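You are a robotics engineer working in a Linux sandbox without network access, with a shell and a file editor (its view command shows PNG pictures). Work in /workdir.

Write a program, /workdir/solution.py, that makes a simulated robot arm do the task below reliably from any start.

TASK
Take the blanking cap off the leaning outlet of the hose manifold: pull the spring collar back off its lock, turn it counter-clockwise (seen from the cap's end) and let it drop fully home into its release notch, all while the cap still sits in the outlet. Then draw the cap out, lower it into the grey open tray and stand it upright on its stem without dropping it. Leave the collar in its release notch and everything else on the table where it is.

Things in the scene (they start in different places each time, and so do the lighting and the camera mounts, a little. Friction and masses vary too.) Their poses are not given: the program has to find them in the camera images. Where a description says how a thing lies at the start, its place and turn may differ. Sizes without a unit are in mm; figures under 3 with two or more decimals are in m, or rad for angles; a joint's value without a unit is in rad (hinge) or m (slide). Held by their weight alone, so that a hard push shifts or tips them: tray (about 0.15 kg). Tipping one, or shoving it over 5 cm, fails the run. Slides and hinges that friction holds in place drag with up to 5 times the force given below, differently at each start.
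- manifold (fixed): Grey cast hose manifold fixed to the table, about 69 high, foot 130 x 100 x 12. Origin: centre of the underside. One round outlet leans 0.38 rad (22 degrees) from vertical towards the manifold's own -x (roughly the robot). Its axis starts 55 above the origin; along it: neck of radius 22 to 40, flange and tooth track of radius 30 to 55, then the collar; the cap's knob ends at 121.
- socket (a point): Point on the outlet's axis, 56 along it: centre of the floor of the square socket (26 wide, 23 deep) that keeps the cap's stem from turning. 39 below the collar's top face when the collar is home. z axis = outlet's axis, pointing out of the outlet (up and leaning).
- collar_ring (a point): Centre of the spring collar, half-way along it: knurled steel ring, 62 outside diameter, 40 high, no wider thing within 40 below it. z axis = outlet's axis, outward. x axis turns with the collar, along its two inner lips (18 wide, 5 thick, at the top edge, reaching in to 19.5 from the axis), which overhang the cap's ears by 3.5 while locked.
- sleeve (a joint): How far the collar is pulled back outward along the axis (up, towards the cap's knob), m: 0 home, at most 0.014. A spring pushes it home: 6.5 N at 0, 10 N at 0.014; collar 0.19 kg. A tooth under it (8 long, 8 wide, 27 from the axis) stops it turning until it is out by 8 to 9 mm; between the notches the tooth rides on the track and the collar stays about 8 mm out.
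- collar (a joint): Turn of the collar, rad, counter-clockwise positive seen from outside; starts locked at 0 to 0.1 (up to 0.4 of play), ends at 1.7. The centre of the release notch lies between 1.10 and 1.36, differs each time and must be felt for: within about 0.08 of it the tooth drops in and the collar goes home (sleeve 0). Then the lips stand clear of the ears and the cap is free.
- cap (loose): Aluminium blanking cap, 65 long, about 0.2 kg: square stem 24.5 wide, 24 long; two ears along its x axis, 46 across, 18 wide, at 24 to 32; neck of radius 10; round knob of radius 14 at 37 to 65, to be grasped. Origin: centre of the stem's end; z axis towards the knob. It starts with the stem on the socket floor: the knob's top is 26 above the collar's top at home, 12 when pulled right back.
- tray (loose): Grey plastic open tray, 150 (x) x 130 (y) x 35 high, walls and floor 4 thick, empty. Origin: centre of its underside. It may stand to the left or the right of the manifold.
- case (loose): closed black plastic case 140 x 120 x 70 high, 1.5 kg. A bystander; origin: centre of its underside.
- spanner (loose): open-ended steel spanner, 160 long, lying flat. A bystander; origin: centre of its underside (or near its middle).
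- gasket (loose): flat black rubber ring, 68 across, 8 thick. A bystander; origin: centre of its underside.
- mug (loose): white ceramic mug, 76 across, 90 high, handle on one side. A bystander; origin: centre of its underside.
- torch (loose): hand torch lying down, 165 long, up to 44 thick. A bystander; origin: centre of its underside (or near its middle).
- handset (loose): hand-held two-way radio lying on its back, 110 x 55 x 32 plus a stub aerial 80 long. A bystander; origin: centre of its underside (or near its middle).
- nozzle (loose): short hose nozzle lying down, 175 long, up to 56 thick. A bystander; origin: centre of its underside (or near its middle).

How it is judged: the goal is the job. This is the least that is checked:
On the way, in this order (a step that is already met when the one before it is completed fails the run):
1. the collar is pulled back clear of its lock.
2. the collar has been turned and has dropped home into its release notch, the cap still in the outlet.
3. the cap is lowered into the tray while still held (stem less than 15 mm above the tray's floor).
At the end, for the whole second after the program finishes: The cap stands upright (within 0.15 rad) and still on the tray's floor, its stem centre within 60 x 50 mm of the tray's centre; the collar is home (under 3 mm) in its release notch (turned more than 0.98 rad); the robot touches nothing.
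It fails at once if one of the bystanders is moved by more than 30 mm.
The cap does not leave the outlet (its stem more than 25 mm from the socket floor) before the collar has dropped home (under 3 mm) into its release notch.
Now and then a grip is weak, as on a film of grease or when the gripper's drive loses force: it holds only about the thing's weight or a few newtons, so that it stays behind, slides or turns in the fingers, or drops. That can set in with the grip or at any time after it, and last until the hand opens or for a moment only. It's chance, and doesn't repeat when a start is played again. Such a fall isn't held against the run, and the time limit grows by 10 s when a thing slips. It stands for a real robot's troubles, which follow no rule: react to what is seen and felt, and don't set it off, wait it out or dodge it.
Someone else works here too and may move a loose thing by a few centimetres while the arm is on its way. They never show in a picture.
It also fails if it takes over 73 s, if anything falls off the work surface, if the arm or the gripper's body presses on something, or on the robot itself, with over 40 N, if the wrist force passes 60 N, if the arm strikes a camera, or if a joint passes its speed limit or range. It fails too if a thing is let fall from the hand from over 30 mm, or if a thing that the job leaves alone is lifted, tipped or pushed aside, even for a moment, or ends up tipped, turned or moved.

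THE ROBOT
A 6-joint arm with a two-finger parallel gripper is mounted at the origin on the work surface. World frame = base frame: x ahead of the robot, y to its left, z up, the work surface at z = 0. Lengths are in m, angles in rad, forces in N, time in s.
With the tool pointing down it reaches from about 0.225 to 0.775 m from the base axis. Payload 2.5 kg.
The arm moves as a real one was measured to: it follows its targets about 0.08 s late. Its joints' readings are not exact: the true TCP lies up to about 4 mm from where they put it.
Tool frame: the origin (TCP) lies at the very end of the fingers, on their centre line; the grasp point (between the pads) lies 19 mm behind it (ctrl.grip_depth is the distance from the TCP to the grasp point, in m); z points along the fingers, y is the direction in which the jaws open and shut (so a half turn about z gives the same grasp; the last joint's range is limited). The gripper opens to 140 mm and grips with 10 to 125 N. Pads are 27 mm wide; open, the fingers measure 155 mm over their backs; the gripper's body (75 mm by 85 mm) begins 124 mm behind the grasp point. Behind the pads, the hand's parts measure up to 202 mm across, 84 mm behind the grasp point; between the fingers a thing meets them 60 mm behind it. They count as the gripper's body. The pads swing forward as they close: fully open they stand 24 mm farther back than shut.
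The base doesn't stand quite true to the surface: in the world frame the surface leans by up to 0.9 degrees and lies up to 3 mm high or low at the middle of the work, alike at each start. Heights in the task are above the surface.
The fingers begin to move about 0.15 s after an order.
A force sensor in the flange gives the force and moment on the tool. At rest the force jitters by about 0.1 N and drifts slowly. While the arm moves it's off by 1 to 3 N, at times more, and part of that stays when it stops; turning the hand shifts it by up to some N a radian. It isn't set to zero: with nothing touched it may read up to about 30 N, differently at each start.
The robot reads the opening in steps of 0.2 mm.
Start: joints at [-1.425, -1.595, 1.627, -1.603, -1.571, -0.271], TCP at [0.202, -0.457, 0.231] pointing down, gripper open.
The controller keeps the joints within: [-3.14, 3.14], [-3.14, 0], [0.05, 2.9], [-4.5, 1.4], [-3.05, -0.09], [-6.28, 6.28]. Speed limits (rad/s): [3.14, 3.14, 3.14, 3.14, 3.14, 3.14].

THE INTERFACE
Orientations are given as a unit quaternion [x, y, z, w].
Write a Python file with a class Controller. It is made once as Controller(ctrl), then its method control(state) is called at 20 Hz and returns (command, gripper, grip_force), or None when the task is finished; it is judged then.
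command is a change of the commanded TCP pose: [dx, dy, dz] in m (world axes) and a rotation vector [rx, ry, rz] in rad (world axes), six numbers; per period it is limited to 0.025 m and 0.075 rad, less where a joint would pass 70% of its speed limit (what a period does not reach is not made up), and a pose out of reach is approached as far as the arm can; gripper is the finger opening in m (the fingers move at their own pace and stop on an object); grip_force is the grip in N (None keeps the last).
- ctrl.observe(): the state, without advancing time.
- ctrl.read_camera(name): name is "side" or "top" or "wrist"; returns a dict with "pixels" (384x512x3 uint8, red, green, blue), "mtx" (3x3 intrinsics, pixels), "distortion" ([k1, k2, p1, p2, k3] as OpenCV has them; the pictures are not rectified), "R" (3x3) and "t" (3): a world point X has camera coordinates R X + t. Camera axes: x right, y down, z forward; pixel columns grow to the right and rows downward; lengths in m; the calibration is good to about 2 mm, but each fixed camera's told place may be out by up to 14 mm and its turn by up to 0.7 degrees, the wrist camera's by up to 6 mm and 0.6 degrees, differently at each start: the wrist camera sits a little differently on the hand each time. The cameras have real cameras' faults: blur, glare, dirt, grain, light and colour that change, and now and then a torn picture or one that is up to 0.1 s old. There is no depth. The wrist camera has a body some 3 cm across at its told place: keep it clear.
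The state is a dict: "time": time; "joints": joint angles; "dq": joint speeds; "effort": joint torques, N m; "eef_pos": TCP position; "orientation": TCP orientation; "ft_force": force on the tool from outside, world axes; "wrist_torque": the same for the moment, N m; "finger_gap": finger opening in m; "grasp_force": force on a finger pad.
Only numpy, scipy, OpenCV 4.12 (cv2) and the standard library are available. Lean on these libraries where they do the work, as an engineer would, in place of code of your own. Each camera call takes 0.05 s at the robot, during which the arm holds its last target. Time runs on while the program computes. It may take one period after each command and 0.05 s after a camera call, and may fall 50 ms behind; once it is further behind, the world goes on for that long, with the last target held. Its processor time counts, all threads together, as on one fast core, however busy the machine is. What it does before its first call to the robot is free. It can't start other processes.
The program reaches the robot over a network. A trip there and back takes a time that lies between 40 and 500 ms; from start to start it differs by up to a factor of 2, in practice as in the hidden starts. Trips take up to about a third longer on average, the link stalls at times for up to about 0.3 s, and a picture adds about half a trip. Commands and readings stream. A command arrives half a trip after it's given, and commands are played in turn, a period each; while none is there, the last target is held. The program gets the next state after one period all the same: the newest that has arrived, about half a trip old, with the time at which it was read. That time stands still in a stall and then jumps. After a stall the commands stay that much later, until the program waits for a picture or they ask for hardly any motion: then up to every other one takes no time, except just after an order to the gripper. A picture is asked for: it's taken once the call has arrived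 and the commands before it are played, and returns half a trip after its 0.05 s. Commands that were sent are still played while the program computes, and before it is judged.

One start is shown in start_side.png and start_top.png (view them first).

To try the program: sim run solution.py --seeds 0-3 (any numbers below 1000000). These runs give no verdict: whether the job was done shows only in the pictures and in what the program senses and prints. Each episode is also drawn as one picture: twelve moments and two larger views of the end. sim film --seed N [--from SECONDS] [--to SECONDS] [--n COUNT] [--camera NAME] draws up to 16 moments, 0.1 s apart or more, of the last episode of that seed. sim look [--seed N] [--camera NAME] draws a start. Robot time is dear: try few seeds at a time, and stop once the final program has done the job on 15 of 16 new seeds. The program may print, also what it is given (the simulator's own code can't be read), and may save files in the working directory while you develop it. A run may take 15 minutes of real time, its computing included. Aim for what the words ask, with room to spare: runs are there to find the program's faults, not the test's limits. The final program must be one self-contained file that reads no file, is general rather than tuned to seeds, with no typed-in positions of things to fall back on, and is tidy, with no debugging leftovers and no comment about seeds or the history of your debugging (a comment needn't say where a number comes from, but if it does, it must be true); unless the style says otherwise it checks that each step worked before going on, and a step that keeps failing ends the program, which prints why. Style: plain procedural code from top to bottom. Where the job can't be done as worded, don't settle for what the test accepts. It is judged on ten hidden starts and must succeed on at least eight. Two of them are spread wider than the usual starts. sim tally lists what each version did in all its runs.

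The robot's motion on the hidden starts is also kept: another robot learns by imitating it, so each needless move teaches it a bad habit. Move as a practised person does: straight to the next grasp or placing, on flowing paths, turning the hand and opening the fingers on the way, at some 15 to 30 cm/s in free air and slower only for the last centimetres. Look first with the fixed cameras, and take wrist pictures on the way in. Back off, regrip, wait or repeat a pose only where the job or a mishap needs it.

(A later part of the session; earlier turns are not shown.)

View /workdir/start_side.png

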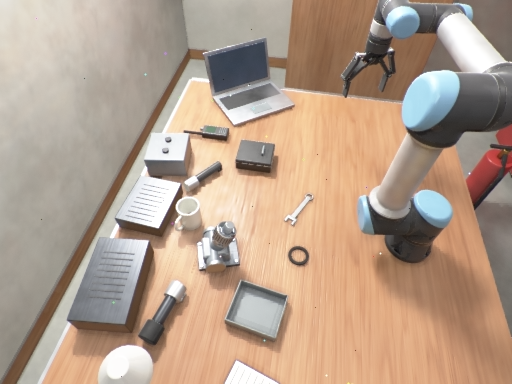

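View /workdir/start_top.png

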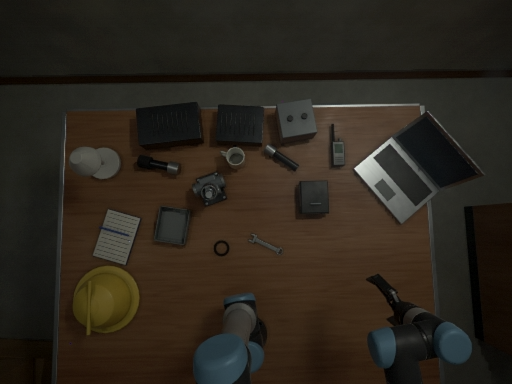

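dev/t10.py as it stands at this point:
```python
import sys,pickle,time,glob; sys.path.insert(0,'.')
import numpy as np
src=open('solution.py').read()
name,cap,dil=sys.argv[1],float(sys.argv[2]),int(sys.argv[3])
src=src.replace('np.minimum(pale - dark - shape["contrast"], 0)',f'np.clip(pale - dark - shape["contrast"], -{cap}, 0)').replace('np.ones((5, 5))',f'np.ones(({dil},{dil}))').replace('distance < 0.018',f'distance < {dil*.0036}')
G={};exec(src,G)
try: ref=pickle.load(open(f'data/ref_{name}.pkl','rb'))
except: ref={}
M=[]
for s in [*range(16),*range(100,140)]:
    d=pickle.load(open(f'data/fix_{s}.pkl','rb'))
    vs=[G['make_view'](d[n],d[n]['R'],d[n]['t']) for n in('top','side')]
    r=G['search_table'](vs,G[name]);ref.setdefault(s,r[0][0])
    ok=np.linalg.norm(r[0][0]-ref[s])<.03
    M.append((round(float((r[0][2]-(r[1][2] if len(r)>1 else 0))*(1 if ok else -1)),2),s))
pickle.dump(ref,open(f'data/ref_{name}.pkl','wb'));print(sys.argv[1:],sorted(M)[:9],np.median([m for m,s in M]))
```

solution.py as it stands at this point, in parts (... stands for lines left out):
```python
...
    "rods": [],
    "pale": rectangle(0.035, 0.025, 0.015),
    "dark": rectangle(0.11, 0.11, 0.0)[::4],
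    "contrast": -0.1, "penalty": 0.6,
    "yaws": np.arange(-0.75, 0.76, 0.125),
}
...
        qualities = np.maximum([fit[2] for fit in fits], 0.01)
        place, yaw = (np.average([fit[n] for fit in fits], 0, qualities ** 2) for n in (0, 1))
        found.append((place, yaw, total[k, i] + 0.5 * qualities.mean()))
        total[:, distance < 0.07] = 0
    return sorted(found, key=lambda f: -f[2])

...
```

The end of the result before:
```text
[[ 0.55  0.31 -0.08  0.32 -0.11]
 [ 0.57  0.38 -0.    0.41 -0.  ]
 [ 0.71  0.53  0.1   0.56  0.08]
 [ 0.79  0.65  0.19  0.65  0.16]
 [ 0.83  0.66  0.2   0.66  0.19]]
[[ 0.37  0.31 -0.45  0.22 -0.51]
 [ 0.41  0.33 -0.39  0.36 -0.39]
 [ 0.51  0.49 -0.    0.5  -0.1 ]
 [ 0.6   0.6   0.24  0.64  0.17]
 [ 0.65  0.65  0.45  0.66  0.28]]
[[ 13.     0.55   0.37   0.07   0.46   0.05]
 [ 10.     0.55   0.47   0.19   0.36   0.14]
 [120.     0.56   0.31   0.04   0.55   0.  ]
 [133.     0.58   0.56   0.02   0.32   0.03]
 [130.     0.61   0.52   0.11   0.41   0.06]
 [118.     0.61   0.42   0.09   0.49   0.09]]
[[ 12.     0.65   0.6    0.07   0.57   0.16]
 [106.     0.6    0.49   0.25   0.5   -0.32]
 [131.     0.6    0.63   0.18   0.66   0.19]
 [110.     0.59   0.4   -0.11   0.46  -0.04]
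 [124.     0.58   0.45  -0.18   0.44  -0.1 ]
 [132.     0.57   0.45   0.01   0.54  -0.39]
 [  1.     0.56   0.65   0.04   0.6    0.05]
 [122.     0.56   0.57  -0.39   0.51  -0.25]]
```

```bash
cd /workdir; sed -i 's/"contrast": -0.1, /"contrast": 0.0, /; s/distance < 0.07\]/distance < 0.09]/' solution.py; sed -i 's/^src=src.replace.*$//' dev/t10.py; export OMP_NUM_THREADS=1; python3 dev/t10.py MANIFOLD 0 7 & python3 dev/t10.py TRAY 0 7; wait; cat -n solution.py | sed -n '1,175p'; awk 'length>120{print FILENAME": "FNR}' solution.py
```

```bash
cd /workdir; cat -n solution.py | sed -n '176,470p'
```

```bash
cd /workdir; cat -n solution.py | sed -n '471,900p'
```

```text
['TRAY', '0', '7'] [(0.11, 106), (0.14, 130), (0.15, 13), (0.18, 118), (0.18, 132), (0.2, 110), (0.2, 125), (0.21, 10), (0.21, 116)] 0.685
['MANIFOLD', '0', '7'] [(0.06, 137), (0.07, 127), (0.08, 0), (0.08, 13), (0.09, 1), (0.09, 104), (0.09, 110), (0.09, 116), (0.09, 124)] 0.14
     1	"""Take the blanking cap off the hose manifold's outlet and stand it in the tray.
     2	
     3	Things are found by laying edge models of them over the camera pictures; the collar is worked by feel.
     4	The job is one generator, do_job(), that yields a command each period. Lengths are in m, angles in rad.
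     5	"""
     6	from types import SimpleNamespace
     7	
     8	import cv2
     9	import numpy as np
    10	from scipy.interpolate import BPoly
    11	from scipy.optimize import minimize
    12	from scipy.spatial.transform import Rotation as Rot, Slerp
    13	
    14	cv2.setNumThreads(1)
    15	
    16	X, Y, Z = np.eye(3)
    17	REACH_X, REACH_Y = np.arange(0.25, 0.80, 0.007), np.arange(-0.55, 0.55, 0.007)     # where things are looked for
    18	PERIOD = 0.05
    19	FREE_SPEED = 0.28
    20	ACCELERATION = 0.7
    21	TURN_ARM = 0.2          # a turn of the hand counts as a path of this radius
    22	
    23	# Places of the TCP along the outlet's axis.
    24	LEAN = 0.38
    25	AT_COLLAR = 0.064
    26	AT_KNOB = 0.102
    27	AT_LOOK = 0.160
    28	HOLD = AT_KNOB - 0.056   # from the end of the cap's stem to the TCP
    29	
    30	PULL = 0.0112           # clear of the lock, short of the sleeve's end stop
    31	TRACK = 0.008           # how far out the collar rides between the notches
    32	PAST_LOCK = 0.58        # turn that takes the tooth over the track
    33	NOTCH_LEAD = 0.16       # turn from where the tooth is felt to sink to the notch's centre
    34	FIRST_ROLL = 0.35       # so that the jaws end up opening in the plane of the lean
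    35	TOUCH_GRIP = 14.0       # the fingers close gently and tighten once they touch
    36	COLLAR_GRIP = 40.0
    37	CAP_GRIP = 22.0
    38	WRIST_LEVER = 0.30      # force sensor to grasp point
    39	TRAY_FLOOR = 0.004
    40	HOVER = 0.14            # TCP height for the look at the tray
    41	SURVEY = 0.20           # and for the search for a fallen cap
    42	
    43	
    44	class GiveUp(Exception):
    45	    """A step keeps failing."""
    46	
    47	
    48	# ---------------------------------------------------------------- shapes
    49	
    50	def unit(v):
    51	    return v / np.linalg.norm(v, axis=-1, keepdims=True)
    52	
    53	
    54	def turn_z(angle):
    55	    return Rot.from_rotvec(angle * Z)
    56	
    57	
    58	def grid(xs, ys):
    59	    x, y = np.meshgrid(xs, ys, indexing="ij")
    60	    return np.stack([x, y, 0 * x], -1).reshape(-1, 3)
    61	
    62	
    63	def line(a, b):
    64	    """Rows of point and tangent, about 4 mm apart, along a straight edge."""
    65	    a, b = np.array(a, float), np.array(b, float)
    66	    n = max(2, round(np.linalg.norm(b - a) / 0.004))
    67	    u = (np.arange(n)[:, None] + 0.5) / n
    68	    return np.hstack([a + u * (b - a), np.tile(unit(b - a), (n, 1))])
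    69	
    70	
    71	def rectangle(half_x, half_y, z):
    72	    c = [(-half_x, -half_y, z), (half_x, -half_y, z), (half_x, half_y, z), (-half_x, half_y, z)]
    73	    return np.vstack([line(c[i - 1], c[i]) for i in range(4)])
    74	
    75	
    76	def circle(centre, axis, radius):
    77	    u = unit(np.cross(axis, [0.6, 0.7, 0.1]))
    78	    v = np.cross(axis, u)
    79	    a = np.linspace(0, 2 * np.pi, max(12, round(radius * 1800)), endpoint=False)[:, None]
    80	    return np.hstack([centre + radius * (np.cos(a) * u + np.sin(a) * v), np.cos(a) * v - np.sin(a) * u])
    81	
    82	
    83	def on_outlet(along):
    84	    return 0.055 * Z + along * OUTLET_AXIS
    85	
    86	
    87	def resting(roll, rise, height):
    88	    """A way the cap rests: rolled about its axis, which rises towards x by an angle, with its middle at a height."""
    89	    turn = Rot.from_rotvec((np.pi / 2 - rise) * Y) * turn_z(roll)
    90	    return SimpleNamespace(turn=turn, stem=height * Z - turn.apply(0.032 * Z))
    91	
    92	
    93	def pad_outline(side):
    94	    """Outline of a fully open pad as the wrist camera sees it, in the tool frame."""
    95	    inner, outer, tip, half = side * 0.0707, side * 0.0765, -0.024, 0.013
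    96	    c = [(half, outer, tip - 0.05), (half, outer, tip), (half, inner, tip), (-half, inner, tip),
    97	         (-half, inner, tip - 0.035)]
    98	    return np.vstack([line(a, b) for a, b in zip(c, c[1:])])
    99	
   100	
   101	# A shape has edges, and solids that hide them: boxes (two corners) and rods (start, axis, length, radius).
   102	# To tell it from other things, its "pale" points must be lighter than its "dark" ones by "contrast" (log ratio);
   103	# a shortfall counts against a place, up to "penalty".
   104	OUTLET_AXIS = np.array([-np.sin(LEAN), 0.0, np.cos(LEAN)])
   105	PIPE = np.array([0.012, 0.0, 0.040])
   106	MANIFOLD = {
   107	    "edges": np.vstack(
   108	        [rectangle(0.0645, 0.0495, 0.010), line((0.046, -0.032, 0.055), (0.046, 0.032, 0.055))]
   109	        + [circle(on_outlet(along), OUTLET_AXIS, radius)
   110	           for along, radius in ((0.055, 0.0305), (0.095, 0.0305), (0.095, 0.0265), (0.1205, 0.0135))]
   111	        + [circle(PIPE + y * Y, Y, 0.029) for y in (-0.067, -0.057, 0.057, 0.067)]
   112	        + [circle(np.array([x, y, 0.017]), Z, 0.006) for x in (-0.055, 0.055) for y in (-0.040, 0.040)]),
   113	    "boxes": [((-0.065, -0.050, 0), (0.065, 0.050, 0.010)), ((-0.032, -0.034, 0), (0.046, 0.034, 0.055))],
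   114	    "rods": [(PIPE - 0.057 * Y, Y, 0.114, 0.025), (PIPE - 0.067 * Y, Y, 0.010, 0.029),
   115	             (PIPE + 0.057 * Y, Y, 0.010, 0.029), (on_outlet(0), OUTLET_AXIS, 0.055, 0.022),
   116	             (on_outlet(0.055), OUTLET_AXIS, 0.040, 0.031), (on_outlet(0.095), OUTLET_AXIS, 0.0255, 0.014)],
   117	    "pale": np.vstack([line((0.03, -0.03, 0.055), (0.03, 0.03, 0.055)),
   118	                       line((0.012, -0.06, 0.062), (0.012, 0.06, 0.062))]),
   119	    "dark": np.vstack([line((x, -0.028, 0.012), (x, 0.028, 0.012)) for x in (-0.058, 0.058)]),
   120	    "contrast": 0.2, "penalty": 0.05,
   121	    "yaws": np.arange(-1.35, 1.36, 0.15),
   122	}
   123	TRAY = {
   124	    "edges": np.vstack([rectangle(0.075, 0.065, 0.035), rectangle(0.071, 0.061, 0.035),
   125	                        rectangle(0.075, 0.065, 0.0), rectangle(0.071, 0.061, TRAY_FLOOR)]),
   126	    "boxes": [((-0.075, -0.065, 0), (0.075, 0.065, TRAY_FLOOR)),
   127	              ((-0.075, -0.065, 0), (-0.071, 0.065, 0.035)), ((0.071, -0.065, 0), (0.075, 0.065, 0.035)),
   128	              ((-0.075, -0.065, 0), (0.075, -0.061, 0.035)), ((-0.075, 0.061, 0), (0.075, 0.065, 0.035))],
   129	    "rods": [],
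   130	    "pale": rectangle(0.035, 0.025, 0.015),
   131	    "dark": rectangle(0.11, 0.11, 0.0)[::4],
   132	    "contrast": 0.0, "penalty": 0.6,
   133	    "yaws": np.arange(-0.75, 0.76, 0.125),
   134	}
   135	PADS = {"edges": np.vstack([pad_outline(1), pad_outline(-1)]), "boxes": [], "rods": []}
   136	
   137	# The loose cap is known by its outline. It is made of convex parts, and rests in one of these ways.
   138	CAP_PARTS = [np.vstack([rectangle(half_x, half_y, z)[:, :3] for z in span])
   139	             for half_x, half_y, span in ((0.01225, 0.01225, (0, 0.024)), (0.023, 0.009, (0.024, 0.032)))]
   140	CAP_PARTS += [np.vstack([circle(z * Z, Z, radius)[:, :3] for z in span])
   141	              for radius, span in ((0.017, (0.024, 0.032)), (0.010, (0.032, 0.037)), (0.014, (0.037, 0.065)))]
   142	STANDING = resting(0.0, np.pi / 2, 0.032)
   143	LYING = [resting(np.pi / 2, 0.0, 0.014), resting(0.0, -0.25, 0.023)]
   144	
   145	
   146	def hidden(points, eye, shape):
   147	    """Which of the points the shape's solids hide from the eye."""
   148	    skin = 0.0005
   149	    rays = eye - points + 1e-9
   150	    out = np.zeros(len(points), bool)
   151	    for lo, hi in shape["boxes"]:
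   152	        a, b = (np.array(lo) + skin - points) / rays, (np.array(hi) - skin - points) / rays
   153	        out |= np.maximum(np.minimum(a, b).max(1), 0) < np.maximum(a, b).min(1)
   154	    for start, axis, length, radius in shape["rods"]:
   155	        p0, d0 = (points - start) @ axis, rays @ axis
   156	        p, d = points - start - p0[:, None] * axis, rays - d0[:, None] * axis
   157	        dd, pd = (d * d).sum(1), (p * d).sum(1)
   158	        root = np.sqrt(np.maximum(pd ** 2 - dd * ((p * p).sum(1) - (radius - skin) ** 2), 0))
   159	        a, b = (skin - p0) / d0, (length - skin - p0) / d0
   160	        enter = np.maximum(np.maximum(np.minimum(a, b), (-pd - root) / dd), 0)
   161	        out |= enter < np.minimum(np.maximum(a, b), (-pd + root) / dd)
   162	    return out
   163	
   164	
   165	def visible_edges(view, shape, place, yaw):
   166	    """The shape's edges and the outlines of its rods, as far as the camera sees them, in the shape's frame."""
   167	    eye = turn_z(-yaw).apply(view["eye"] - place)
   168	    edges = [shape["edges"]]
   169	    for start, axis, length, radius in shape["rods"]:
   170	        side = radius * unit(np.cross(axis, eye - start))
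   171	        edges += [line(start + s * side, start + s * side + length * axis) for s in (-1, 1)]
   172	    edges = np.vstack(edges)
   173	    across = np.linalg.norm(np.cross(edges[:, 3:], unit(eye - edges[:, :3])), axis=1) > 0.2
   174	    return edges[across & ~hidden(edges[:, :3], eye, shape)]
   175	
solution.py: 285
solution.py: 514
solution.py: 598
```

```text
   176	
   177	# ---------------------------------------------------------------- seeing
   178	
   179	def make_view(picture, R, t):
   180	    """Rectify a picture and work out its tone, its warmth, and the strength and direction of its edges."""
   181	    K = np.array(picture["mtx"], float)
   182	    image = cv2.undistort(np.ascontiguousarray(picture["pixels"]), K, np.array(picture["distortion"], float))
   183	    light = cv2.GaussianBlur(np.log(image.astype(np.float32) + 25), (0, 0), 0.7)
   184	    gx = cv2.Scharr(light, -1, 1, 0, scale=1 / 32)
   185	    gy = cv2.Scharr(light, -1, 0, 1, scale=1 / 32)
   186	    ones = np.ones((1, 3), np.float32)
   187	    xx, yy, xy = (cv2.transform(v, ones) for v in (gx * gx, gy * gy, gx * gy))
   188	    size = np.sqrt(xx + yy) + 1e-6
   189	    knee = 0.05 + 2 * np.median(size[::4, ::4])
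   190	    sharp = cv2.merge([xx - yy, 2 * xy]) / (size * (size + knee))[..., None]
   191	    smooth = cv2.GaussianBlur(light, (0, 0), 1.2)
   192	    tone, warmth = cv2.transform(smooth, ones / 3), smooth[..., 0] - smooth[..., 2]
   193	    return {"KR": K @ R, "Kt": K @ t, "eye": -R.T @ t, "focal": K[0, 0],
   194	            "tone": tone, "warmth": warmth, "paleness": tone - 2 * warmth,
   195	            "sharp": sharp, "soft": cv2.GaussianBlur(sharp, (0, 0), 1.2)}
   196	
   197	
   198	def project(view, points):
   199	    q = points @ view["KR"].T + view["Kt"]
   200	    return q[..., :2] / q[..., 2:]
   201	
   202	
   203	def pixel_size(view, place):
   204	    return np.linalg.norm(view["eye"] - place) / view["focal"]
   205	
   206	
   207	def sample(view, field, points, places):
   208	    """A field of the view at the points, shifted to each of the places: one row per place."""
   209	    a, b = np.float32(points @ view["KR"].T), np.float32(places @ view["KR"].T + view["Kt"])
   210	    u, v, w = (b[:, None, i] + a[:, i] for i in range(3))
   211	    return cv2.remap(view[field], u / w, v / w, cv2.INTER_LINEAR, borderMode=cv2.BORDER_REPLICATE)
   212	
   213	
   214	def edge_match(view, field, edges, yaw, places):
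   215	    """How well the edges lie on the picture's edges (about 0 to 1), for each of the places."""
   216	    turn = turn_z(yaw).as_matrix().T
   217	    points, tangents = edges[:, :3] @ turn, edges[:, 3:] @ turn
   218	    middle = points + places.mean(0)
   219	    du, dv = unit(project(view, middle + 0.001 * tangents) - project(view, middle)).T
   220	    wanted = np.float32(np.stack([dv * dv - du * du, -2 * du * dv], 1))
   221	    return sample(view, field, points, places).reshape(len(places), -1) @ wanted.ravel() / len(edges)
   222	
   223	
   224	def fit_pose(view, shape, place, yaw, free_height):
   225	    """Refine a shape's place and yaw in one view; returns them with the quality of the match."""
   226	    steps = np.diag([1, 1, 2, 20.0])[[0, 1, 2, 3] if free_height else [0, 1, 3]] * pixel_size(view, place)
   227	    simplex = np.vstack([np.zeros(len(steps)), np.eye(len(steps))])
   228	    pose, height = np.r_[place, yaw], place[2]
   229	
   230	    def cost(x, field, edges, start):
   231	        p = start + x @ steps
   232	        return ((p[2] - height) / 0.1) ** 2 - edge_match(view, field, edges, p[3], p[None, :3])[0]
   233	
   234	    for field in ("soft", "sharp"):
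   235	        best = minimize(cost, simplex[0], (field, visible_edges(view, shape, pose[:3], pose[3]), pose),
   236	                        "Nelder-Mead", options={"initial_simplex": simplex, "xatol": 0.1, "fatol": 1e-3, "maxfev": 120})
   237	        pose = pose + best.x @ steps
   238	    return pose[:3], pose[3], -best.fun
   239	
   240	
   241	def search_near(view, shape, place, yaw, reach, yaw_reach, free_height=True):
   242	    """Find a shape near its expected pose in a wrist view: place, yaw and quality."""
   243	    step = 2 * pixel_size(view, place)
   244	    offsets = np.arange(-reach, reach + step / 2, step)
   245	    places = place + grid(offsets, offsets)
   246	    edges = visible_edges(view, shape, place, yaw)[::2]
   247	    yaws = yaw + np.linspace(-yaw_reach, yaw_reach, 1 + round(yaw_reach / 0.025))
   248	    scores = np.array([edge_match(view, "soft", edges, y, places) for y in yaws])
   249	    k, i = np.unravel_index(scores.argmax(), scores.shape)
   250	    return fit_pose(view, shape, places[i], yaws[k], free_height)
   251	
   252	
   253	def greyness(view, patch, places):
   254	    """How grey the patch is at each of the places: 0 like the table, 1 like the greyest things on it."""
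   255	    table, neutral = np.percentile(sample(view, "warmth", patch, grid(REACH_X[::3], REACH_Y[::3])).mean(1), [65, 2])
   256	    return (table - sample(view, "warmth", patch, places).mean(1)) / (table - neutral + 1e-6)
   257	
   258	
   259	def score_places(view, shape, places):
   260	    """How much each place looks like the shape, by its edges, greyness and contrast: one row per yaw."""
   261	    patch = grid(np.linspace(-0.04, 0.04, 4), np.linspace(-0.035, 0.035, 4)) + 0.03 * Z
   262	    grey = np.clip(greyness(view, patch, places), 0, 0.7)
   263	    keep = np.flatnonzero(grey >= min(0.4, grey.max()))
   264	    score = np.zeros((len(shape["yaws"]), len(places)), np.float32)
   265	    for k, yaw in enumerate(shape["yaws"]):
   266	        edges = visible_edges(view, shape, places.mean(0), yaw)[::3]
   267	        pale, dark = (sample(view, "tone", turn_z(yaw).apply(shape[part][::3, :3]), places[keep]).mean(1)
   268	                      for part in ("pale", "dark"))
   269	        score[k, keep] = (edge_match(view, "soft", edges, yaw, places[keep]) + 0.3 * (grey[keep] - 0.7)
   270	                          + 0.7 * np.clip(pale - dark - shape["contrast"], -shape["penalty"], 0))
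   271	    return np.maximum(score, 0)
   272	
   273	
   274	def search_table(views, shape):
   275	    """Find a shape anywhere within reach in the fixed cameras' views: the likeliest places and yaws, best first."""
   276	    places = grid(REACH_X, REACH_Y)
   277	    scores = [score_places(view, shape, places) for view in views]
   278	    # The cameras' told places are a little out, so their best matches need only lie near each other.
   279	    total = np.mean([[cv2.dilate(row.reshape(len(REACH_X), -1), np.ones((7, 7))).ravel() for row in score]
   280	                     for score in scores], 0)
   281	    found, floor = [], 0.5 * total.max()
   282	    while len(found) < 3 and total.max() > floor:
   283	        k, i = np.unravel_index(total.argmax(), total.shape)
   284	        distance = np.abs(places - places[i]).max(1)
   285	        fits = [fit_pose(view, shape, places[np.where(distance < 0.025, score[k], -1).argmax()], shape["yaws"][k], False)
   286	                for view, score in zip(views, scores)]
   287	        qualities = np.maximum([fit[2] for fit in fits], 0.01)
   288	        place, yaw = (np.average([fit[n] for fit in fits], 0, qualities ** 2) for n in (0, 1))
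   289	        found.append((place, yaw, total[k, i] + 0.5 * qualities.mean()))
   290	        total[:, distance < 0.09] = 0
   291	    return sorted(found, key=lambda f: -f[2])
   292	
   293	
   294	def cap_outline(view, rest, place, yaw):
   295	    """Pairs of points just inside and just outside the cap's outline, as offsets from its place."""
   296	    cell, level, eye = 0.0005, 0.02, view["eye"] - place
   297	    mask = np.zeros((300, 300), np.uint8)
   298	    for part in CAP_PARTS:
   299	        rays = turn_z(yaw).apply(rest.turn.apply(part) + rest.stem) - eye
   300	        flat = eye[:2] + rays[:, :2] * (level - eye[2]) / rays[:, 2:]
   301	        cv2.fillConvexPoly(mask, cv2.convexHull(np.int32(np.round(flat / cell + 150))), 1)
   302	    ring = max(cv2.findContours(mask, cv2.RETR_EXTERNAL, cv2.CHAIN_APPROX_NONE)[0], key=len)[:, 0]
   303	    dx, dy = unit(np.roll(ring, -4, 0) - np.roll(ring, 4, 0)).T
   304	    some = np.arange(48) * len(ring) // 48
   305	    points = np.c_[(ring - 150) * cell, np.full(len(ring), level)][some]
   306	    outward = np.c_[-dy, dx, 0 * dx][some] * 1.8 * pixel_size(view, place)
   307	    return points - outward, points + outward
   308	
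   309	
   310	def match_cap(view, rest, place, yaws, reach, step):
   311	    """The place and yaw, near a place, at which the cap's outline is paler inside than outside all round."""
   312	    offsets = np.arange(-reach, reach + 1e-9, step * pixel_size(view, place))
   313	    places = place + grid(offsets, offsets)
   314	    wood = np.percentile(view["warmth"][::8, ::8], 70)
   315	    found = []
   316	    for yaw in yaws:
   317	        outline = cap_outline(view, rest, place, yaw)
   318	        inside, outside = (sample(view, "paleness", points, places) for points in outline)
   319	        wooden = np.clip(sample(view, "warmth", 0.8 * outline[0][::3] + 0.004 * Z, places) - wood + 0.3, 0, 0.5).mean(1)
   320	        sectors = ((inside - outside) / (np.abs(inside - outside) + 0.1)).reshape(-1, 8, 6).mean(2)
   321	        score = np.sort(sectors, 1)[:, :5].mean(1) - wooden
   322	        found.append(SimpleNamespace(place=places[score.argmax()], yaw=yaw, quality=score.max(), rest=rest))
   323	    return sorted(found, key=lambda cap: -cap.quality)
   324	
   325	
   326	def search_cap(view, rests, place, reach):
   327	    """The best match for the cap within reach of a place in a wrist view."""
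   328	    rough = [cap for rest in rests for cap in match_cap(view, rest, place, np.arange(0, 6.28, 0.26), reach, 2.2)[:3]]
   329	    fine = [match_cap(view, rest, cap.place, cap.yaw + np.arange(-0.18, 0.19, 0.06), 0.005, 0.7)[0]
   330	            for cap in rough for rest in rests]
   331	    return max(fine, key=lambda cap: cap.quality)
   332	
   333	
   334	def cap_stands(view, place):
   335	    """Whether the cap is seen standing at this place: by its outline or, if that is faint, by the rim of its knob."""
   336	    standing = match_cap(view, STANDING, place, np.arange(0, np.pi, 0.13), 0.007, 0.7)[0].quality
   337	    if standing > 0.5:
   338	        return True
   339	    offsets = np.arange(-0.006, 0.0061, 0.0007)
   340	    knob = edge_match(view, "sharp", circle(0.0645 * Z, Z, 0.014), 0.0, place + grid(offsets, offsets)).max()
   341	    return knob > 0.22 and search_cap(view, LYING, place, 0.05).quality < 0.58
   342	
   343	
   344	def fixed_views(arm):
   345	    pictures = [arm.ctrl.read_camera(name) for name in ("top", "side")]
   346	    return [make_view(p, np.array(p["R"]), np.array(p["t"])) for p in pictures]
   347	
   348	
   349	def wrist_picture(arm):
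   350	    arm.stalled = False
   351	    return arm.ctrl.read_camera("wrist")
   352	
   353	
   354	def wrist_view(arm):
   355	    picture = wrist_picture(arm)
   356	    turn, shift = arm.camera_error
   357	    return make_view(picture, turn @ picture["R"], turn @ picture["t"] + shift)
   358	
   359	
   360	def calibrate_wrist_camera(arm):
   361	    """Work out how the wrist camera really sits on the hand from where it sees the open pads."""
   362	    for _ in range(3):
   363	        picture = wrist_picture(arm)
   364	        R, t = picture["R"] @ arm.rot.as_matrix(), picture["R"] @ arm.pos + picture["t"]
   365	        place, yaw, quality = search_near(make_view(picture, R, t), PADS, np.zeros(3), 0.0, 0.011, 0.0)
   366	        if quality > 0.4:
   367	            turn = R @ turn_z(yaw).as_matrix() @ R.T
   368	            return turn, t + R @ place - turn @ t
   369	    raise GiveUp("the wrist camera does not see the pads")
   370	
   371	
   372	# ---------------------------------------------------------------- moving and feeling
   373	
   374	def tick(arm, pos=None, rot=None):
   375	    """Spend one period, commanding the given pose or holding the last."""
   376	    pos = arm.pos if pos is None else pos
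   377	    rot = arm.rot if rot is None else rot
   378	    command = np.r_[pos - arm.pos, (rot * arm.rot.inv()).as_rotvec()]
   379	    arm.pos, arm.rot = pos, rot
   380	    before = arm.state["time"]
   381	    yield command, arm.gap, arm.grip
   382	    arm.stalled |= arm.state["time"] <= before
   383	
   384	
   385	def careful_tick(arm, pos=None, rot=None):
   386	    """A tick for work in contact. After a stall of the link the commands run late; waiting for a picture cures that."""
   387	    yield from tick(arm, pos, rot)
   388	    while arm.stalled:
   389	        wrist_picture(arm)
   390	        yield from tick(arm)
   391	
   392	
   393	def settle(arm, tolerance=0.0005):
   394	    """Wait for the arm to catch up with its commands."""
   395	    for _ in range(30):
   396	        if np.linalg.norm(arm.state["eef_pos"] - arm.pos) < tolerance:
   397	            return
   398	        yield from tick(arm)
   399	    raise GiveUp("the arm does not reach its target")
   400	
   401	
   402	def wrench(arm):
   403	    return np.r_[arm.state["ft_force"], arm.state["wrist_torque"]]
   404	
   405	
   406	def glide(arm, points, rot, speed=FREE_SPEED, start_speed=0.0, end_speed=0.0, turning=(0.0, 0.85), stop=None):
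   407	    """Follow the Bezier curve from here through the control points, turning to rot over the given share of it.
   408	
   409	    Returns False if stop() cut it short."""
   410	    curve = BPoly(np.array([arm.pos, *points])[:, None], [0, 1])(np.linspace(0, 1, 200))
   411	    steps = np.linalg.norm(np.diff(curve, axis=0), axis=1) + 1e-8
   412	    share = np.clip((np.r_[0, np.cumsum(steps)] / steps.sum() - turning[0]) / (turning[1] - turning[0]), 0, 1)
   413	    share = share * share * (3 - 2 * share)
   414	    steps = np.hypot(steps, TURN_ARM * (rot * arm.rot.inv()).magnitude() * np.diff(share))
   415	    run = np.r_[0, np.cumsum(steps)]
   416	    pace = np.minimum(speed, np.sqrt(np.minimum(start_speed ** 2 + 2 * ACCELERATION * run,
   417	                                                end_speed ** 2 + 2 * ACCELERATION * (run[-1] - run))))
   418	    times = np.r_[0, np.cumsum(2 * steps / (pace[1:] + pace[:-1]))]
   419	    turn = Slerp([0, 1], Rot.concatenate([arm.rot, rot]))
   420	    for t in np.linspace(0, times[-1], 1 + int(np.ceil(times[-1] / PERIOD)))[1:]:
   421	        yield from tick(arm, np.array([np.interp(t, times, c) for c in curve.T]), turn(np.interp(t, times, share)))
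   422	        if stop and stop():
   423	            return False
   424	    return True
   425	
   426	
   427	def open_fingers(arm, gap):
   428	    """Let go, and wait until the pads are clear."""
   429	    clear = min(arm.state["finger_gap"] + 0.005, gap - 0.002)
   430	    arm.gap = gap
   431	    for _ in range(40):
   432	        if arm.state["finger_gap"] > clear:
   433	            return
   434	        yield from tick(arm)
   435	    raise GiveUp("the fingers do not open")
   436	
   437	
   438	def close_fingers(arm, width, grip):
   439	    """Close on a thing of this width, zeroing the force sensor just before they touch. True if it is there."""
   440	    arm.gap, arm.grip = width - 0.02, TOUCH_GRIP
   441	    readings, gaps = [wrench(arm)], []
   442	    for _ in range(40):
   443	        yield from careful_tick(arm)
   444	        gaps.append(arm.state["finger_gap"])
   445	        if gaps[-1] > width + 0.008:
   446	            readings.append(wrench(arm))
   447	        elif arm.state["grasp_force"] > 0.7 * TOUCH_GRIP or (len(gaps) > 5 and np.ptp(gaps[-4:]) < 0.0005):
   448	            break
   449	    arm.zero, arm.grip = np.mean(readings[-3:], 0), grip
   450	    return abs(gaps[-1] - width) < 0.008
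   451	
   452	
   453	# ---------------------------------------------------------------- the outlet
   454	
   455	def make_outlet(place, yaw):
   456	    """The outlet's frame, and where the hand is in it: along the axis and rolled about it."""
   457	    frame = turn_z(yaw) * Rot.from_rotvec(-LEAN * Y)
   458	    return SimpleNamespace(start=place + on_outlet(0), axis=frame.apply(Z), frame=frame, along=AT_LOOK, roll=FIRST_ROLL)
   459	
   460	
   461	def outlet_point(outlet, along):
   462	    return outlet.start + along * outlet.axis
   463	
   464	
   465	def outlet_hand(outlet):
   466	    return outlet.frame * turn_z(outlet.roll) * Rot.from_rotvec(np.pi * X)
   467	
   468	
   469	def push(arm, outlet):
   470	    """Outward force on the hand: positive when it presses, negative when it carries the spring."""
```

```text
   471	    return (wrench(arm) - arm.zero)[:3] @ outlet.axis
   472	
   473	
   474	def twist(arm, outlet):
   475	    """Counter-clockwise moment on the hand."""
   476	    return (wrench(arm) - arm.zero)[3:] @ outlet.axis
   477	
   478	
   479	def felt_along(arm, outlet):
   480	    return (arm.state["eef_pos"] - outlet.start) @ outlet.axis
   481	
   482	
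   483	def felt_roll(arm, outlet):
   484	    return outlet.roll + (Rot.from_quat(arm.state["orientation"]) * arm.rot.inv()).as_rotvec() @ outlet.axis
   485	
   486	
   487	def nudge(arm, outlet, out=0.0, roll=0.0):
   488	    """One step along and about the axis, giving way sideways so that the hand finds the true axis."""
   489	    sideways = np.cross(outlet.axis, (wrench(arm) - arm.zero)[3:]) / WRIST_LEVER
   490	    outlet.start = outlet.start + np.clip(2.2e-5 * sideways, -0.0005, 0.0005)
   491	    # The sensor's moment creeps as the hand turns; only a change faster than that is a real twist.
   492	    arm.zero[3:] += outlet.axis * np.clip(twist(arm, outlet), -2 * abs(roll), 2 * abs(roll))
   493	    outlet.along += out
   494	    outlet.roll += roll
   495	    yield from careful_tick(arm, outlet_point(outlet, outlet.along), outlet_hand(outlet))
   496	
   497	
   498	def slide_to(arm, outlet, along, speed=0.15):
   499	    """Move the open hand onto the axis and along it, stopping if it bumps into something."""
   500	    outlet.along = along
   501	    end = outlet_point(outlet, along)
   502	    level = outlet_point(outlet, 0.75 * ((arm.pos - outlet.start) @ outlet.axis) + 0.25 * along)
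   503	    arm.zero = wrench(arm)
   504	    if not (yield from glide(arm, [level, level, end], outlet_hand(outlet), speed,
   505	                             stop=lambda: np.linalg.norm((wrench(arm) - arm.zero)[:3]) > 18)):
   506	        raise GiveUp("the hand bumped into something at the outlet")
   507	
   508	
   509	def find_outlet(arm, candidates):
   510	    """Go to the outlet seen by the fixed cameras and measure it with the wrist camera."""
   511	    arm.gap = 0.09
   512	    for place, yaw, _ in candidates:
   513	        outlet = make_outlet(place, yaw)
   514	        yield from glide(arm, [outlet_point(outlet, AT_LOOK + 0.07), outlet_point(outlet, AT_LOOK)], outlet_hand(outlet))
   515	        yield from settle(arm, 0.001)
   516	        for reach in (0.025, 0.04, 0.04):
   517	            seen, seen_yaw, quality = search_near(wrist_view(arm), MANIFOLD, place, yaw, reach, 0.15)
   518	            if quality > 0.2 and abs(seen[2]) < 0.015:
   519	                return make_outlet(seen, seen_yaw)
   520	    raise GiveUp("the manifold was not found")
   521	
   522	
   523	# ---------------------------------------------------------------- the collar
   524	
   525	def slack(arm):
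   526	    return arm.state["grasp_force"] < 0.3 * arm.grip
   527	
   528	
   529	def pull_collar(arm, outlet, step):
   530	    """Pull the collar back. Returns where it began to move, and "out", "slipped", or "on track" if it stops early."""
   531	    start, seat = outlet.along, None
   532	    while seat is None:
   533	        yield from nudge(arm, outlet, min(step, 0.0008))
   534	        if push(arm, outlet) < -6:
   535	            seat = felt_along(arm, outlet)
   536	        elif outlet.along > start + 0.01:
   537	            return start, "slipped"
   538	    while outlet.along < seat + PULL - 1e-9:
   539	        yield from nudge(arm, outlet, min(step, seat + PULL - outlet.along))
   540	        if push(arm, outlet) < -18:
   541	            return seat, "on track"
   542	    return seat, "out" if push(arm, outlet) < -6 else "slipped"
   543	
   544	
   545	def ease_in(arm, outlet, along):
   546	    """Move back in along the axis as far as this, slowing at the end, unless something is in the way."""
   547	    while outlet.along > along + 1e-9 and push(arm, outlet) < 8:
   548	        yield from nudge(arm, outlet, -min(0.001, 0.0002 + 0.3 * (outlet.along - along), outlet.along - along))
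   549	
   550	
   551	def turn_past_lock(arm, outlet):
   552	    """Turn the pulled collar until its tooth is over the track. False if it slips or catches."""
   553	    start, lightest = outlet.roll, push(arm, outlet) + 5
   554	    for i in range(1, 100):
   555	        turned = outlet.roll - start
   556	        if turned >= PAST_LOCK:
   557	            return True
   558	        step = min(0.012 * i, 0.045, 0.015 + 0.25 * (PAST_LOCK - turned))
   559	        yield from nudge(arm, outlet, -0.0003 if turned > 0.4 else 0.0, step)
   560	        if push(arm, outlet) > lightest or twist(arm, outlet) < -0.8:
   561	            return False
   562	
   563	
   564	def feel_for_notch(arm, outlet, track, carried, way):
   565	    """Rest the tooth on the track and turn (way = 1 or -1) until the spring's load comes back onto the hand.
   566	
   567	    carried is the push while the hand bears that load. Returns "notch", "end stop" or "slipped"."""
   568	    start = outlet.roll
   569	    while push(arm, outlet) < carried + 7:
   570	        if outlet.along < track - 0.002:
   571	            return "notch"
   572	        yield from nudge(arm, outlet, -0.0002, way * 0.008 * (abs(outlet.roll - start) < 0.07))
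   573	    while abs(outlet.roll - start) < 1.15 and outlet.along > track - 0.002 and not slack(arm):
   574	        yield from nudge(arm, outlet, 9e-6 * (push(arm, outlet) - carried - 15), way * 0.02)
   575	        if push(arm, outlet) < carried + 5:
   576	            return "notch"
   577	        if way * twist(arm, outlet) < -0.9:
   578	            return "end stop"
   579	    return "slipped"
   580	
   581	
   582	def lower_into_notch(arm, outlet, carried, way):
   583	    """Turn on to the notch's centre while the collar sinks. True if it goes the whole way and meets its seat."""
   584	    top = felt_along(arm, outlet)
   585	    centre = felt_roll(arm, outlet) + way * NOTCH_LEAD
   586	    for _ in range(45):
   587	        load, moment, sunk = push(arm, outlet) - carried, twist(arm, outlet), top - outlet.along
   588	        if load > 14 and top - felt_along(arm, outlet) > TRACK - 0.002:
   589	            return True
   590	        if sunk > TRACK + 0.0035 or slack(arm):
   591	            return False
   592	        if abs(moment) > 0.35:
   593	            centre = outlet.roll + np.clip(0.015 * moment, -0.015, 0.015)
   594	        if sunk > TRACK - 0.0015 or abs(centre - outlet.roll) > 0.03:
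   595	            step = 0.0002
   596	        else:
   597	            step = 0.0007
   598	        yield from nudge(arm, outlet, -step * np.clip((18 - load) / 8, -1, 1), np.clip(centre - outlet.roll, -0.02, 0.02))
   599	    return False
   600	
   601	
   602	def work_collar(arm, outlet, known):
   603	    """One try with the collar in the hand. Returns what went wrong, if anything; known carries over to the next try."""
   604	    seat, pulled = yield from pull_collar(arm, outlet, 0.00025 if known.turned else 0.001)
   605	    if pulled == "slipped":
   606	        return "the collar slipped while it was pulled"
   607	    if pulled == "on track":
   608	        yield from ease_in(arm, outlet, seat + 0.001)
   609	        track = seat
   610	    elif known.past_lock:
   611	        # It was home and not in its lock: it had already dropped into the notch, so put it back there.
   612	        yield from ease_in(arm, outlet, seat)
   613	        return None
   614	    else:
   615	        known.turned = True
   616	        if not (yield from turn_past_lock(arm, outlet)):
   617	            return "the collar slipped or caught while it was turned"
   618	        track = seat + TRACK
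   619	    carried, known.past_lock = push(arm, outlet), True
   620	    felt = yield from feel_for_notch(arm, outlet, track, carried, known.way)
   621	    if felt == "end stop":
   622	        known.way = -1
   623	        return "the collar reached its end stop"
   624	    if felt == "slipped":
   625	        return "the collar slipped on its track"
   626	    if not (yield from lower_into_notch(arm, outlet, carried, known.way)):
   627	        return "the collar was not felt to go home"
   628	    return None
   629	
   630	
   631	def release_collar(arm, outlet):
   632	    known = SimpleNamespace(turned=False, past_lock=False, way=1)
   633	    for _ in range(5):
   634	        outlet.roll = min(outlet.roll, FIRST_ROLL + 1.2) if known.past_lock else FIRST_ROLL
   635	        yield from slide_to(arm, outlet, AT_COLLAR)
   636	        trouble = "the fingers missed the collar"
   637	        if (yield from close_fingers(arm, 0.060, COLLAR_GRIP)):
   638	            trouble = yield from work_collar(arm, outlet, known)
   639	        yield from open_fingers(arm, 0.076)
   640	        if trouble is None:
   641	            print("The collar is home in its release notch.")
   642	            return
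   643	        print(f"Gripping again: {trouble}.")
   644	    raise GiveUp(trouble)
   645	
   646	
   647	# ---------------------------------------------------------------- the cap
   648	
   649	def holds_cap(arm):
   650	    return arm.state["finger_gap"] > 0.02
   651	
   652	
   653	def draw_cap(arm, outlet, raised):
   654	    """Grasp the knob and draw the cap out. Returns "drawn", "raised", "locked" or "slipped"."""
   655	    grasp = AT_KNOB + raised
   656	    yield from slide_to(arm, outlet, grasp)
   657	    if not (yield from close_fingers(arm, 0.027, CAP_GRIP)):
   658	        return "raised" if holds_cap(arm) else "slipped"
   659	    step = 0.0
   660	    while outlet.along < AT_KNOB + 0.048:
   661	        step = min(step + 0.0005, 0.002 if outlet.along < grasp + 0.018 else 0.005)
   662	        yield from nudge(arm, outlet, step)
   663	        if not holds_cap(arm):
   664	            return "slipped"
   665	        locked = push(arm, outlet) < -9
   666	        sagging = outlet.along > grasp + 0.012 and arm.state["grasp_force"] < 0.6 * CAP_GRIP
   667	        if locked or sagging:
   668	            yield from ease_in(arm, outlet, grasp + 0.001)
   669	            return "locked" if locked else "slipped"
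   670	    return "drawn"
   671	
   672	
   673	def hand_down(yaw):
   674	    return turn_z(yaw) * Rot.from_rotvec(np.pi * X)
   675	
   676	
   677	def turn_between(a, b):
   678	    return Rot.align_vectors(b, a)[0]
   679	
   680	
   681	def measure_tray(view, tray, reach, yaw_reach, good):
   682	    """Update the tray's pose from a wrist view, as it may have been moved. False if it matches less well than this."""
   683	    place, yaw, quality = search_near(view, TRAY, tray.place, tray.yaw, reach, yaw_reach, free_height=False)
   684	    if quality > good:
   685	        tray.place, tray.yaw = place, yaw
   686	    return quality > good
   687	
   688	
   689	def carry_to_tray(arm, tray, away, rot, start_speed=0.0):
   690	    """Carry the cap off in the direction `away` and over the tray. False if it is lost on the way."""
   691	    hover = np.r_[tray.place[:2], HOVER]
   692	    if not (yield from glide(arm, [arm.pos + away, hover + 0.07 * Z, hover], rot, start_speed=start_speed,
   693	                             turning=(0.1, 0.9), stop=lambda: not holds_cap(arm))):
   694	        return False
   695	    yield from settle(arm, 0.002)
   696	    searches = ((0.06, 0.2, 0.27), (0.10, 0.5, 0.2), (0.10, 0.8, 0.2))
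   697	    if not any(measure_tray(wrist_view(arm), tray, *search) for search in searches):
   698	        raise GiveUp("the tray is not under the hand")
   699	    return holds_cap(arm)
   700	
   701	
   702	def fetch_cap(arm, outlet, tray):
   703	    """Bring the cap from the outlet to above the tray. False if it falls outside the outlet."""
   704	    raised = 0.0
   705	    for _ in range(5):
   706	        outcome = yield from draw_cap(arm, outlet, raised)
   707	        if outcome == "drawn":
   708	            upright = turn_between(outlet.axis, Z) * arm.rot
   709	            if (yield from carry_to_tray(arm, tray, 0.07 * outlet.axis, upright, start_speed=0.1)):
   710	                return True
   711	            if np.linalg.norm(np.cross(arm.state["eef_pos"] - outlet.start, outlet.axis)) > 0.025:
   712	                return False
   713	            outcome = "slipped"
   714	        print("Gripping again: " + {"slipped": "the cap slipped in the outlet.", "locked": "the cap is held back.",
   715	                                    "raised": "the cap sits on the socket's rim."}[outcome])
   716	        raised = 0.023 if outcome == "raised" else 0.0
   717	        yield from open_fingers(arm, 0.076 if outcome == "locked" else 0.056)
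   718	        if outcome == "locked":
   719	            yield from settle(arm)
   720	            yield from release_collar(arm, outlet)
   721	    raise GiveUp("the cap does not come out of the outlet")
   722	
   723	
   724	def descend(arm, goal, rot, beyond, margin=0.02, speed=0.06):
   725	    """Go down to the goal, slowly at the last, and at most `beyond` past it. Stops at a touch, and tells of it."""
   726	    loads = [arm.state["ft_force"][2]]
   727	
   728	    def touched(threshold):
   729	        loads.append(arm.state["ft_force"][2])
   730	        return loads[-1] - np.median(loads[-9:-1]) > threshold
   731	
   732	    above = goal + margin * Z
   733	    over = 0.3 * above + 0.7 * np.r_[goal[:2], arm.pos[2]]
   734	    touch = not (yield from glide(arm, [over, above], rot, 0.2, end_speed=speed, stop=lambda: touched(12)))
   735	    while not touch and arm.pos[2] > goal[2] - beyond:
   736	        step = np.clip(0.25 * (arm.pos[2] - goal[2] - 0.003), 0.0004, speed * PERIOD)
   737	        yield from careful_tick(arm, arm.pos - step * Z)
   738	        touch = touched(5)
   739	    if touch:
   740	        yield from tick(arm, np.r_[arm.pos[:2], arm.state["eef_pos"][2]])
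   741	    return touch
   742	
   743	
   744	def stand_cap(arm, tray):
   745	    """Set the upright cap down in the middle of the tray and let go. True if it is then seen standing there."""
   746	    floor = tray.place + TRAY_FLOOR * Z
   747	    yield from descend(arm, floor + HOLD * Z, arm.rot, 0.008)
   748	    held = holds_cap(arm)
   749	    yield from open_fingers(arm, 0.05)
   750	    yield from glide(arm, [arm.pos + 0.07 * Z], turn_between(arm.rot.apply(Z), -Z) * arm.rot, turning=(0.5, 1.0))
   751	    yield from settle(arm, 0.002)
   752	    return held and any(cap_stands(wrist_view(arm), floor) for _ in range(2))
   753	
   754	
   755	# ---------------------------------------------------------------- a fallen cap
   756	
   757	def beyond_wall(tray, points):
   758	    """How far points lie outside the middle of the tray's wall; negative inside it."""
   759	    return (np.abs(turn_z(-tray.yaw).apply(points - tray.place)[..., :2]) - (0.073, 0.063)).max(-1)
   760	
   761	
   762	def in_tray(tray, place):
   763	    return beyond_wall(tray, place) < 0
   764	
   765	
   766	def finger_room(tray, point, yaw):
   767	    """The gap between the tray's wall and fingers that straddle a point of the cap."""
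   768	    prints = grid(np.linspace(-0.0135, 0.0135, 8), [-0.026, -0.0225, -0.019, 0.019, 0.0225, 0.026])
   769	    offsets = beyond_wall(tray, point + turn_z(yaw).apply(prints))
   770	    return (offsets.min() if beyond_wall(tray, point) > 0 else -offsets.max()) - 0.002
   771	
   772	
   773	def was_bare(views, place):
   774	    """Whether the fixed cameras saw bare table at this place at the start."""
   775	    patch = circle(0.02 * Z, Z, 0.008)[:, :3]
   776	    return min(greyness(view, patch, place[None])[0] for view in views) < 0.35
   777	
   778	
   779	def find_fallen_cap(arm, tray, start_views):
   780	    """Look for the cap under the hand; unless it is plain to see there, also at the tray and further around."""
   781	    fall = np.r_[arm.state["eef_pos"][:2], tray.place[2]]
   782	    arm.gap = 0.14
   783	    seen = []
   784	    for spot in (fall, tray.place, fall + 0.14 * X, fall - 0.1 * X):
   785	        yield from glide(arm, [np.r_[arm.pos[:2], max(arm.pos[2], SURVEY)], spot - 0.04 * X + SURVEY * Z], hand_down(0))
   786	        yield from settle(arm)
   787	        view = wrist_view(arm)
   788	        measure_tray(view, tray, 0.05, 0.2, 0.3)
   789	        cap = search_cap(view, LYING, spot, 0.17)
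   790	        standing = search_cap(view, [STANDING], tray.place, 0.06)
   791	        if standing.quality > cap.quality + 0.05:
   792	            cap = standing
   793	        if beyond_wall(tray, cap.place) > 0.04 and not was_bare(start_views, cap.place):
   794	            continue
   795	        if in_tray(tray, cap.place):
   796	            cap.place[2] += TRAY_FLOOR
   797	            cap.quality += 0.15     # it stands out less on the tray's grey floor
   798	        if cap.quality > 0.64:
   799	            return cap
   800	        if cap.quality > (0.5 if in_tray(tray, cap.place) else 0.6):
   801	            seen.append(cap)
   802	    if not seen:
   803	        raise GiveUp("the fallen cap was not found")
   804	    return max(seen, key=lambda cap: cap.quality)
   805	
   806	
   807	def grasp_from_above(arm, point, yaw, gap, speed):
   808	    """Grasp the cap at a point, with the jaws across the yaw. If that fails, the hand is raised again."""
   809	    arm.gap = gap
   810	    if (yield from descend(arm, point, hand_down((yaw + np.pi / 2) % np.pi - np.pi / 2), 0.0, 0.045, speed)):
   811	        yield from tick(arm, arm.pos + 0.002 * Z)
   812	    if arm.pos[2] < point[2] + 0.008 and (yield from close_fingers(arm, 0.027, COLLAR_GRIP)):
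   813	        return True
   814	    yield from open_fingers(arm, gap)
   815	    yield from glide(arm, [arm.pos + 0.06 * Z], arm.rot)
   816	    return False
   817	
   818	
   819	def retrieve_cap(arm, tray, start_views):
   820	    """Pick the fallen cap up and bring it upright above the tray. False if it is lost again."""
   821	    cap = yield from find_fallen_cap(arm, tray, start_views)
   822	    lift = (0.06 if in_tray(tray, cap.place) else 0.25) * Z
   823	    if cap.rest is STANDING:
   824	        return ((yield from grasp_from_above(arm, cap.place + HOLD * Z, 0.0, 0.05, 0.06))
   825	                and (yield from carry_to_tray(arm, tray, lift, arm.rot)))
   826	
   827	    # Take it by the knob, or by the stem if the tray's wall leaves more room there.
   828	    heading = turn_z(cap.yaw).apply(X)
   829	    grasps = [(hold, cap.place + (hold - 0.032) * heading + shift * np.cross(Z, heading) + 0.005 * Z)
   830	              for hold in (0.052, 0.007) for shift in (0.0, -0.003, 0.003)]
   831	    rooms = [min(finger_room(tray, point, cap.yaw), 0.006) for _, point in grasps]
   832	    hold, point = grasps[np.argmax(rooms)]
   833	    if not (yield from grasp_from_above(arm, point, cap.yaw, 0.038, 0.05 if max(rooms) == 0.006 else 0.012)):
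   834	        return False
   835	    if (arm.state["finger_gap"] < 0.025) != (hold < 0.024):     # the stem is thinner: it lies the other way round
   836	        heading, hold = -heading, 0.065 - hold
   837	
   838	    # Lay it in the middle of the tray with its knob towards the robot: there the hand has room to lean.
   839	    height, knobward = arm.pos[2] - cap.place[2], turn_z(tray.yaw).apply(-X)
   840	    swing = turn_z(np.arctan2(np.cross(heading, knobward)[2], heading @ knobward))
   841	    if not (yield from carry_to_tray(arm, tray, lift, swing * arm.rot)):
   842	        return False
   843	    grasp = tray.place + TRAY_FLOOR * Z
   844	    yield from descend(arm, grasp + (hold - HOLD) * knobward + height * Z, arm.rot, 0.004)
   845	    yield from open_fingers(arm, 0.07)
   846	
   847	    # Grasp the knob with the hand leaning half-way between it and the vertical: half a turn then stands it up.
   848	    lean = turn_between(Z, unit(Z + knobward)) * arm.rot
   849	    grasp[2] = arm.pos[2] - height + 0.014
   850	    yield from glide(arm, [(arm.pos + grasp) / 2 + 0.015 * Z, grasp], lean, 0.2)
   851	    if not (yield from close_fingers(arm, 0.027, COLLAR_GRIP)):
   852	        yield from open_fingers(arm, 0.07)
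   853	        return False
   854	    half_turn = Rot.from_rotvec(-np.copysign(3.14, arm.state["joints"][5]) * Z)
   855	    return (yield from glide(arm, [arm.pos + 0.09 * Z], arm.rot * half_turn, turning=(0.35, 1.0),
   856	                             stop=lambda: not holds_cap(arm)))
   857	
   858	
   859	# ---------------------------------------------------------------- the job
   860	
   861	def do_job(arm):
   862	    views = fixed_views(arm)
   863	    arm.camera_error = calibrate_wrist_camera(arm)
   864	    manifolds, trays = search_table(views, MANIFOLD), search_table(views, TRAY)
   865	    if not trays:
   866	        raise GiveUp("the tray was not found")
   867	
   868	    outlet = yield from find_outlet(arm, manifolds)
   869	    surface = (outlet.start - on_outlet(0))[2]
   870	    tray = SimpleNamespace(place=trays[0][0] + surface * Z, yaw=trays[0][1])
   871	    yield from release_collar(arm, outlet)
   872	
   873	    holding = yield from fetch_cap(arm, outlet, tray)
   874	    for tries_left in (3, 2, 1, 0):
   875	        if holding and (yield from stand_cap(arm, tray)):
   876	            print("The cap stands in the tray.")
   877	            return
   878	        if tries_left:
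   879	            print("The cap has fallen: picking it up.")
   880	            holding = yield from retrieve_cap(arm, tray, views)
   881	    raise GiveUp("the cap could not be stood in the tray")
   882	
   883	
   884	class Controller:
   885	    def __init__(self, ctrl):
   886	        state = ctrl.observe()
   887	        self.arm = SimpleNamespace(ctrl=ctrl, state=state, pos=np.array(state["eef_pos"]),
   888	                                   rot=Rot.from_quat(state["orientation"]), gap=0.14, grip=COLLAR_GRIP,
   889	                                   zero=np.zeros(6), stalled=False, camera_error=None)
   890	        self.job = do_job(self.arm)
   891	
   892	    def control(self, state):
   893	        self.arm.state = state
   894	        try:
   895	            return next(self.job, None)
   896	        except GiveUp as why:
   897	            print(f"Giving up: {why}.")
   898	            return None
```

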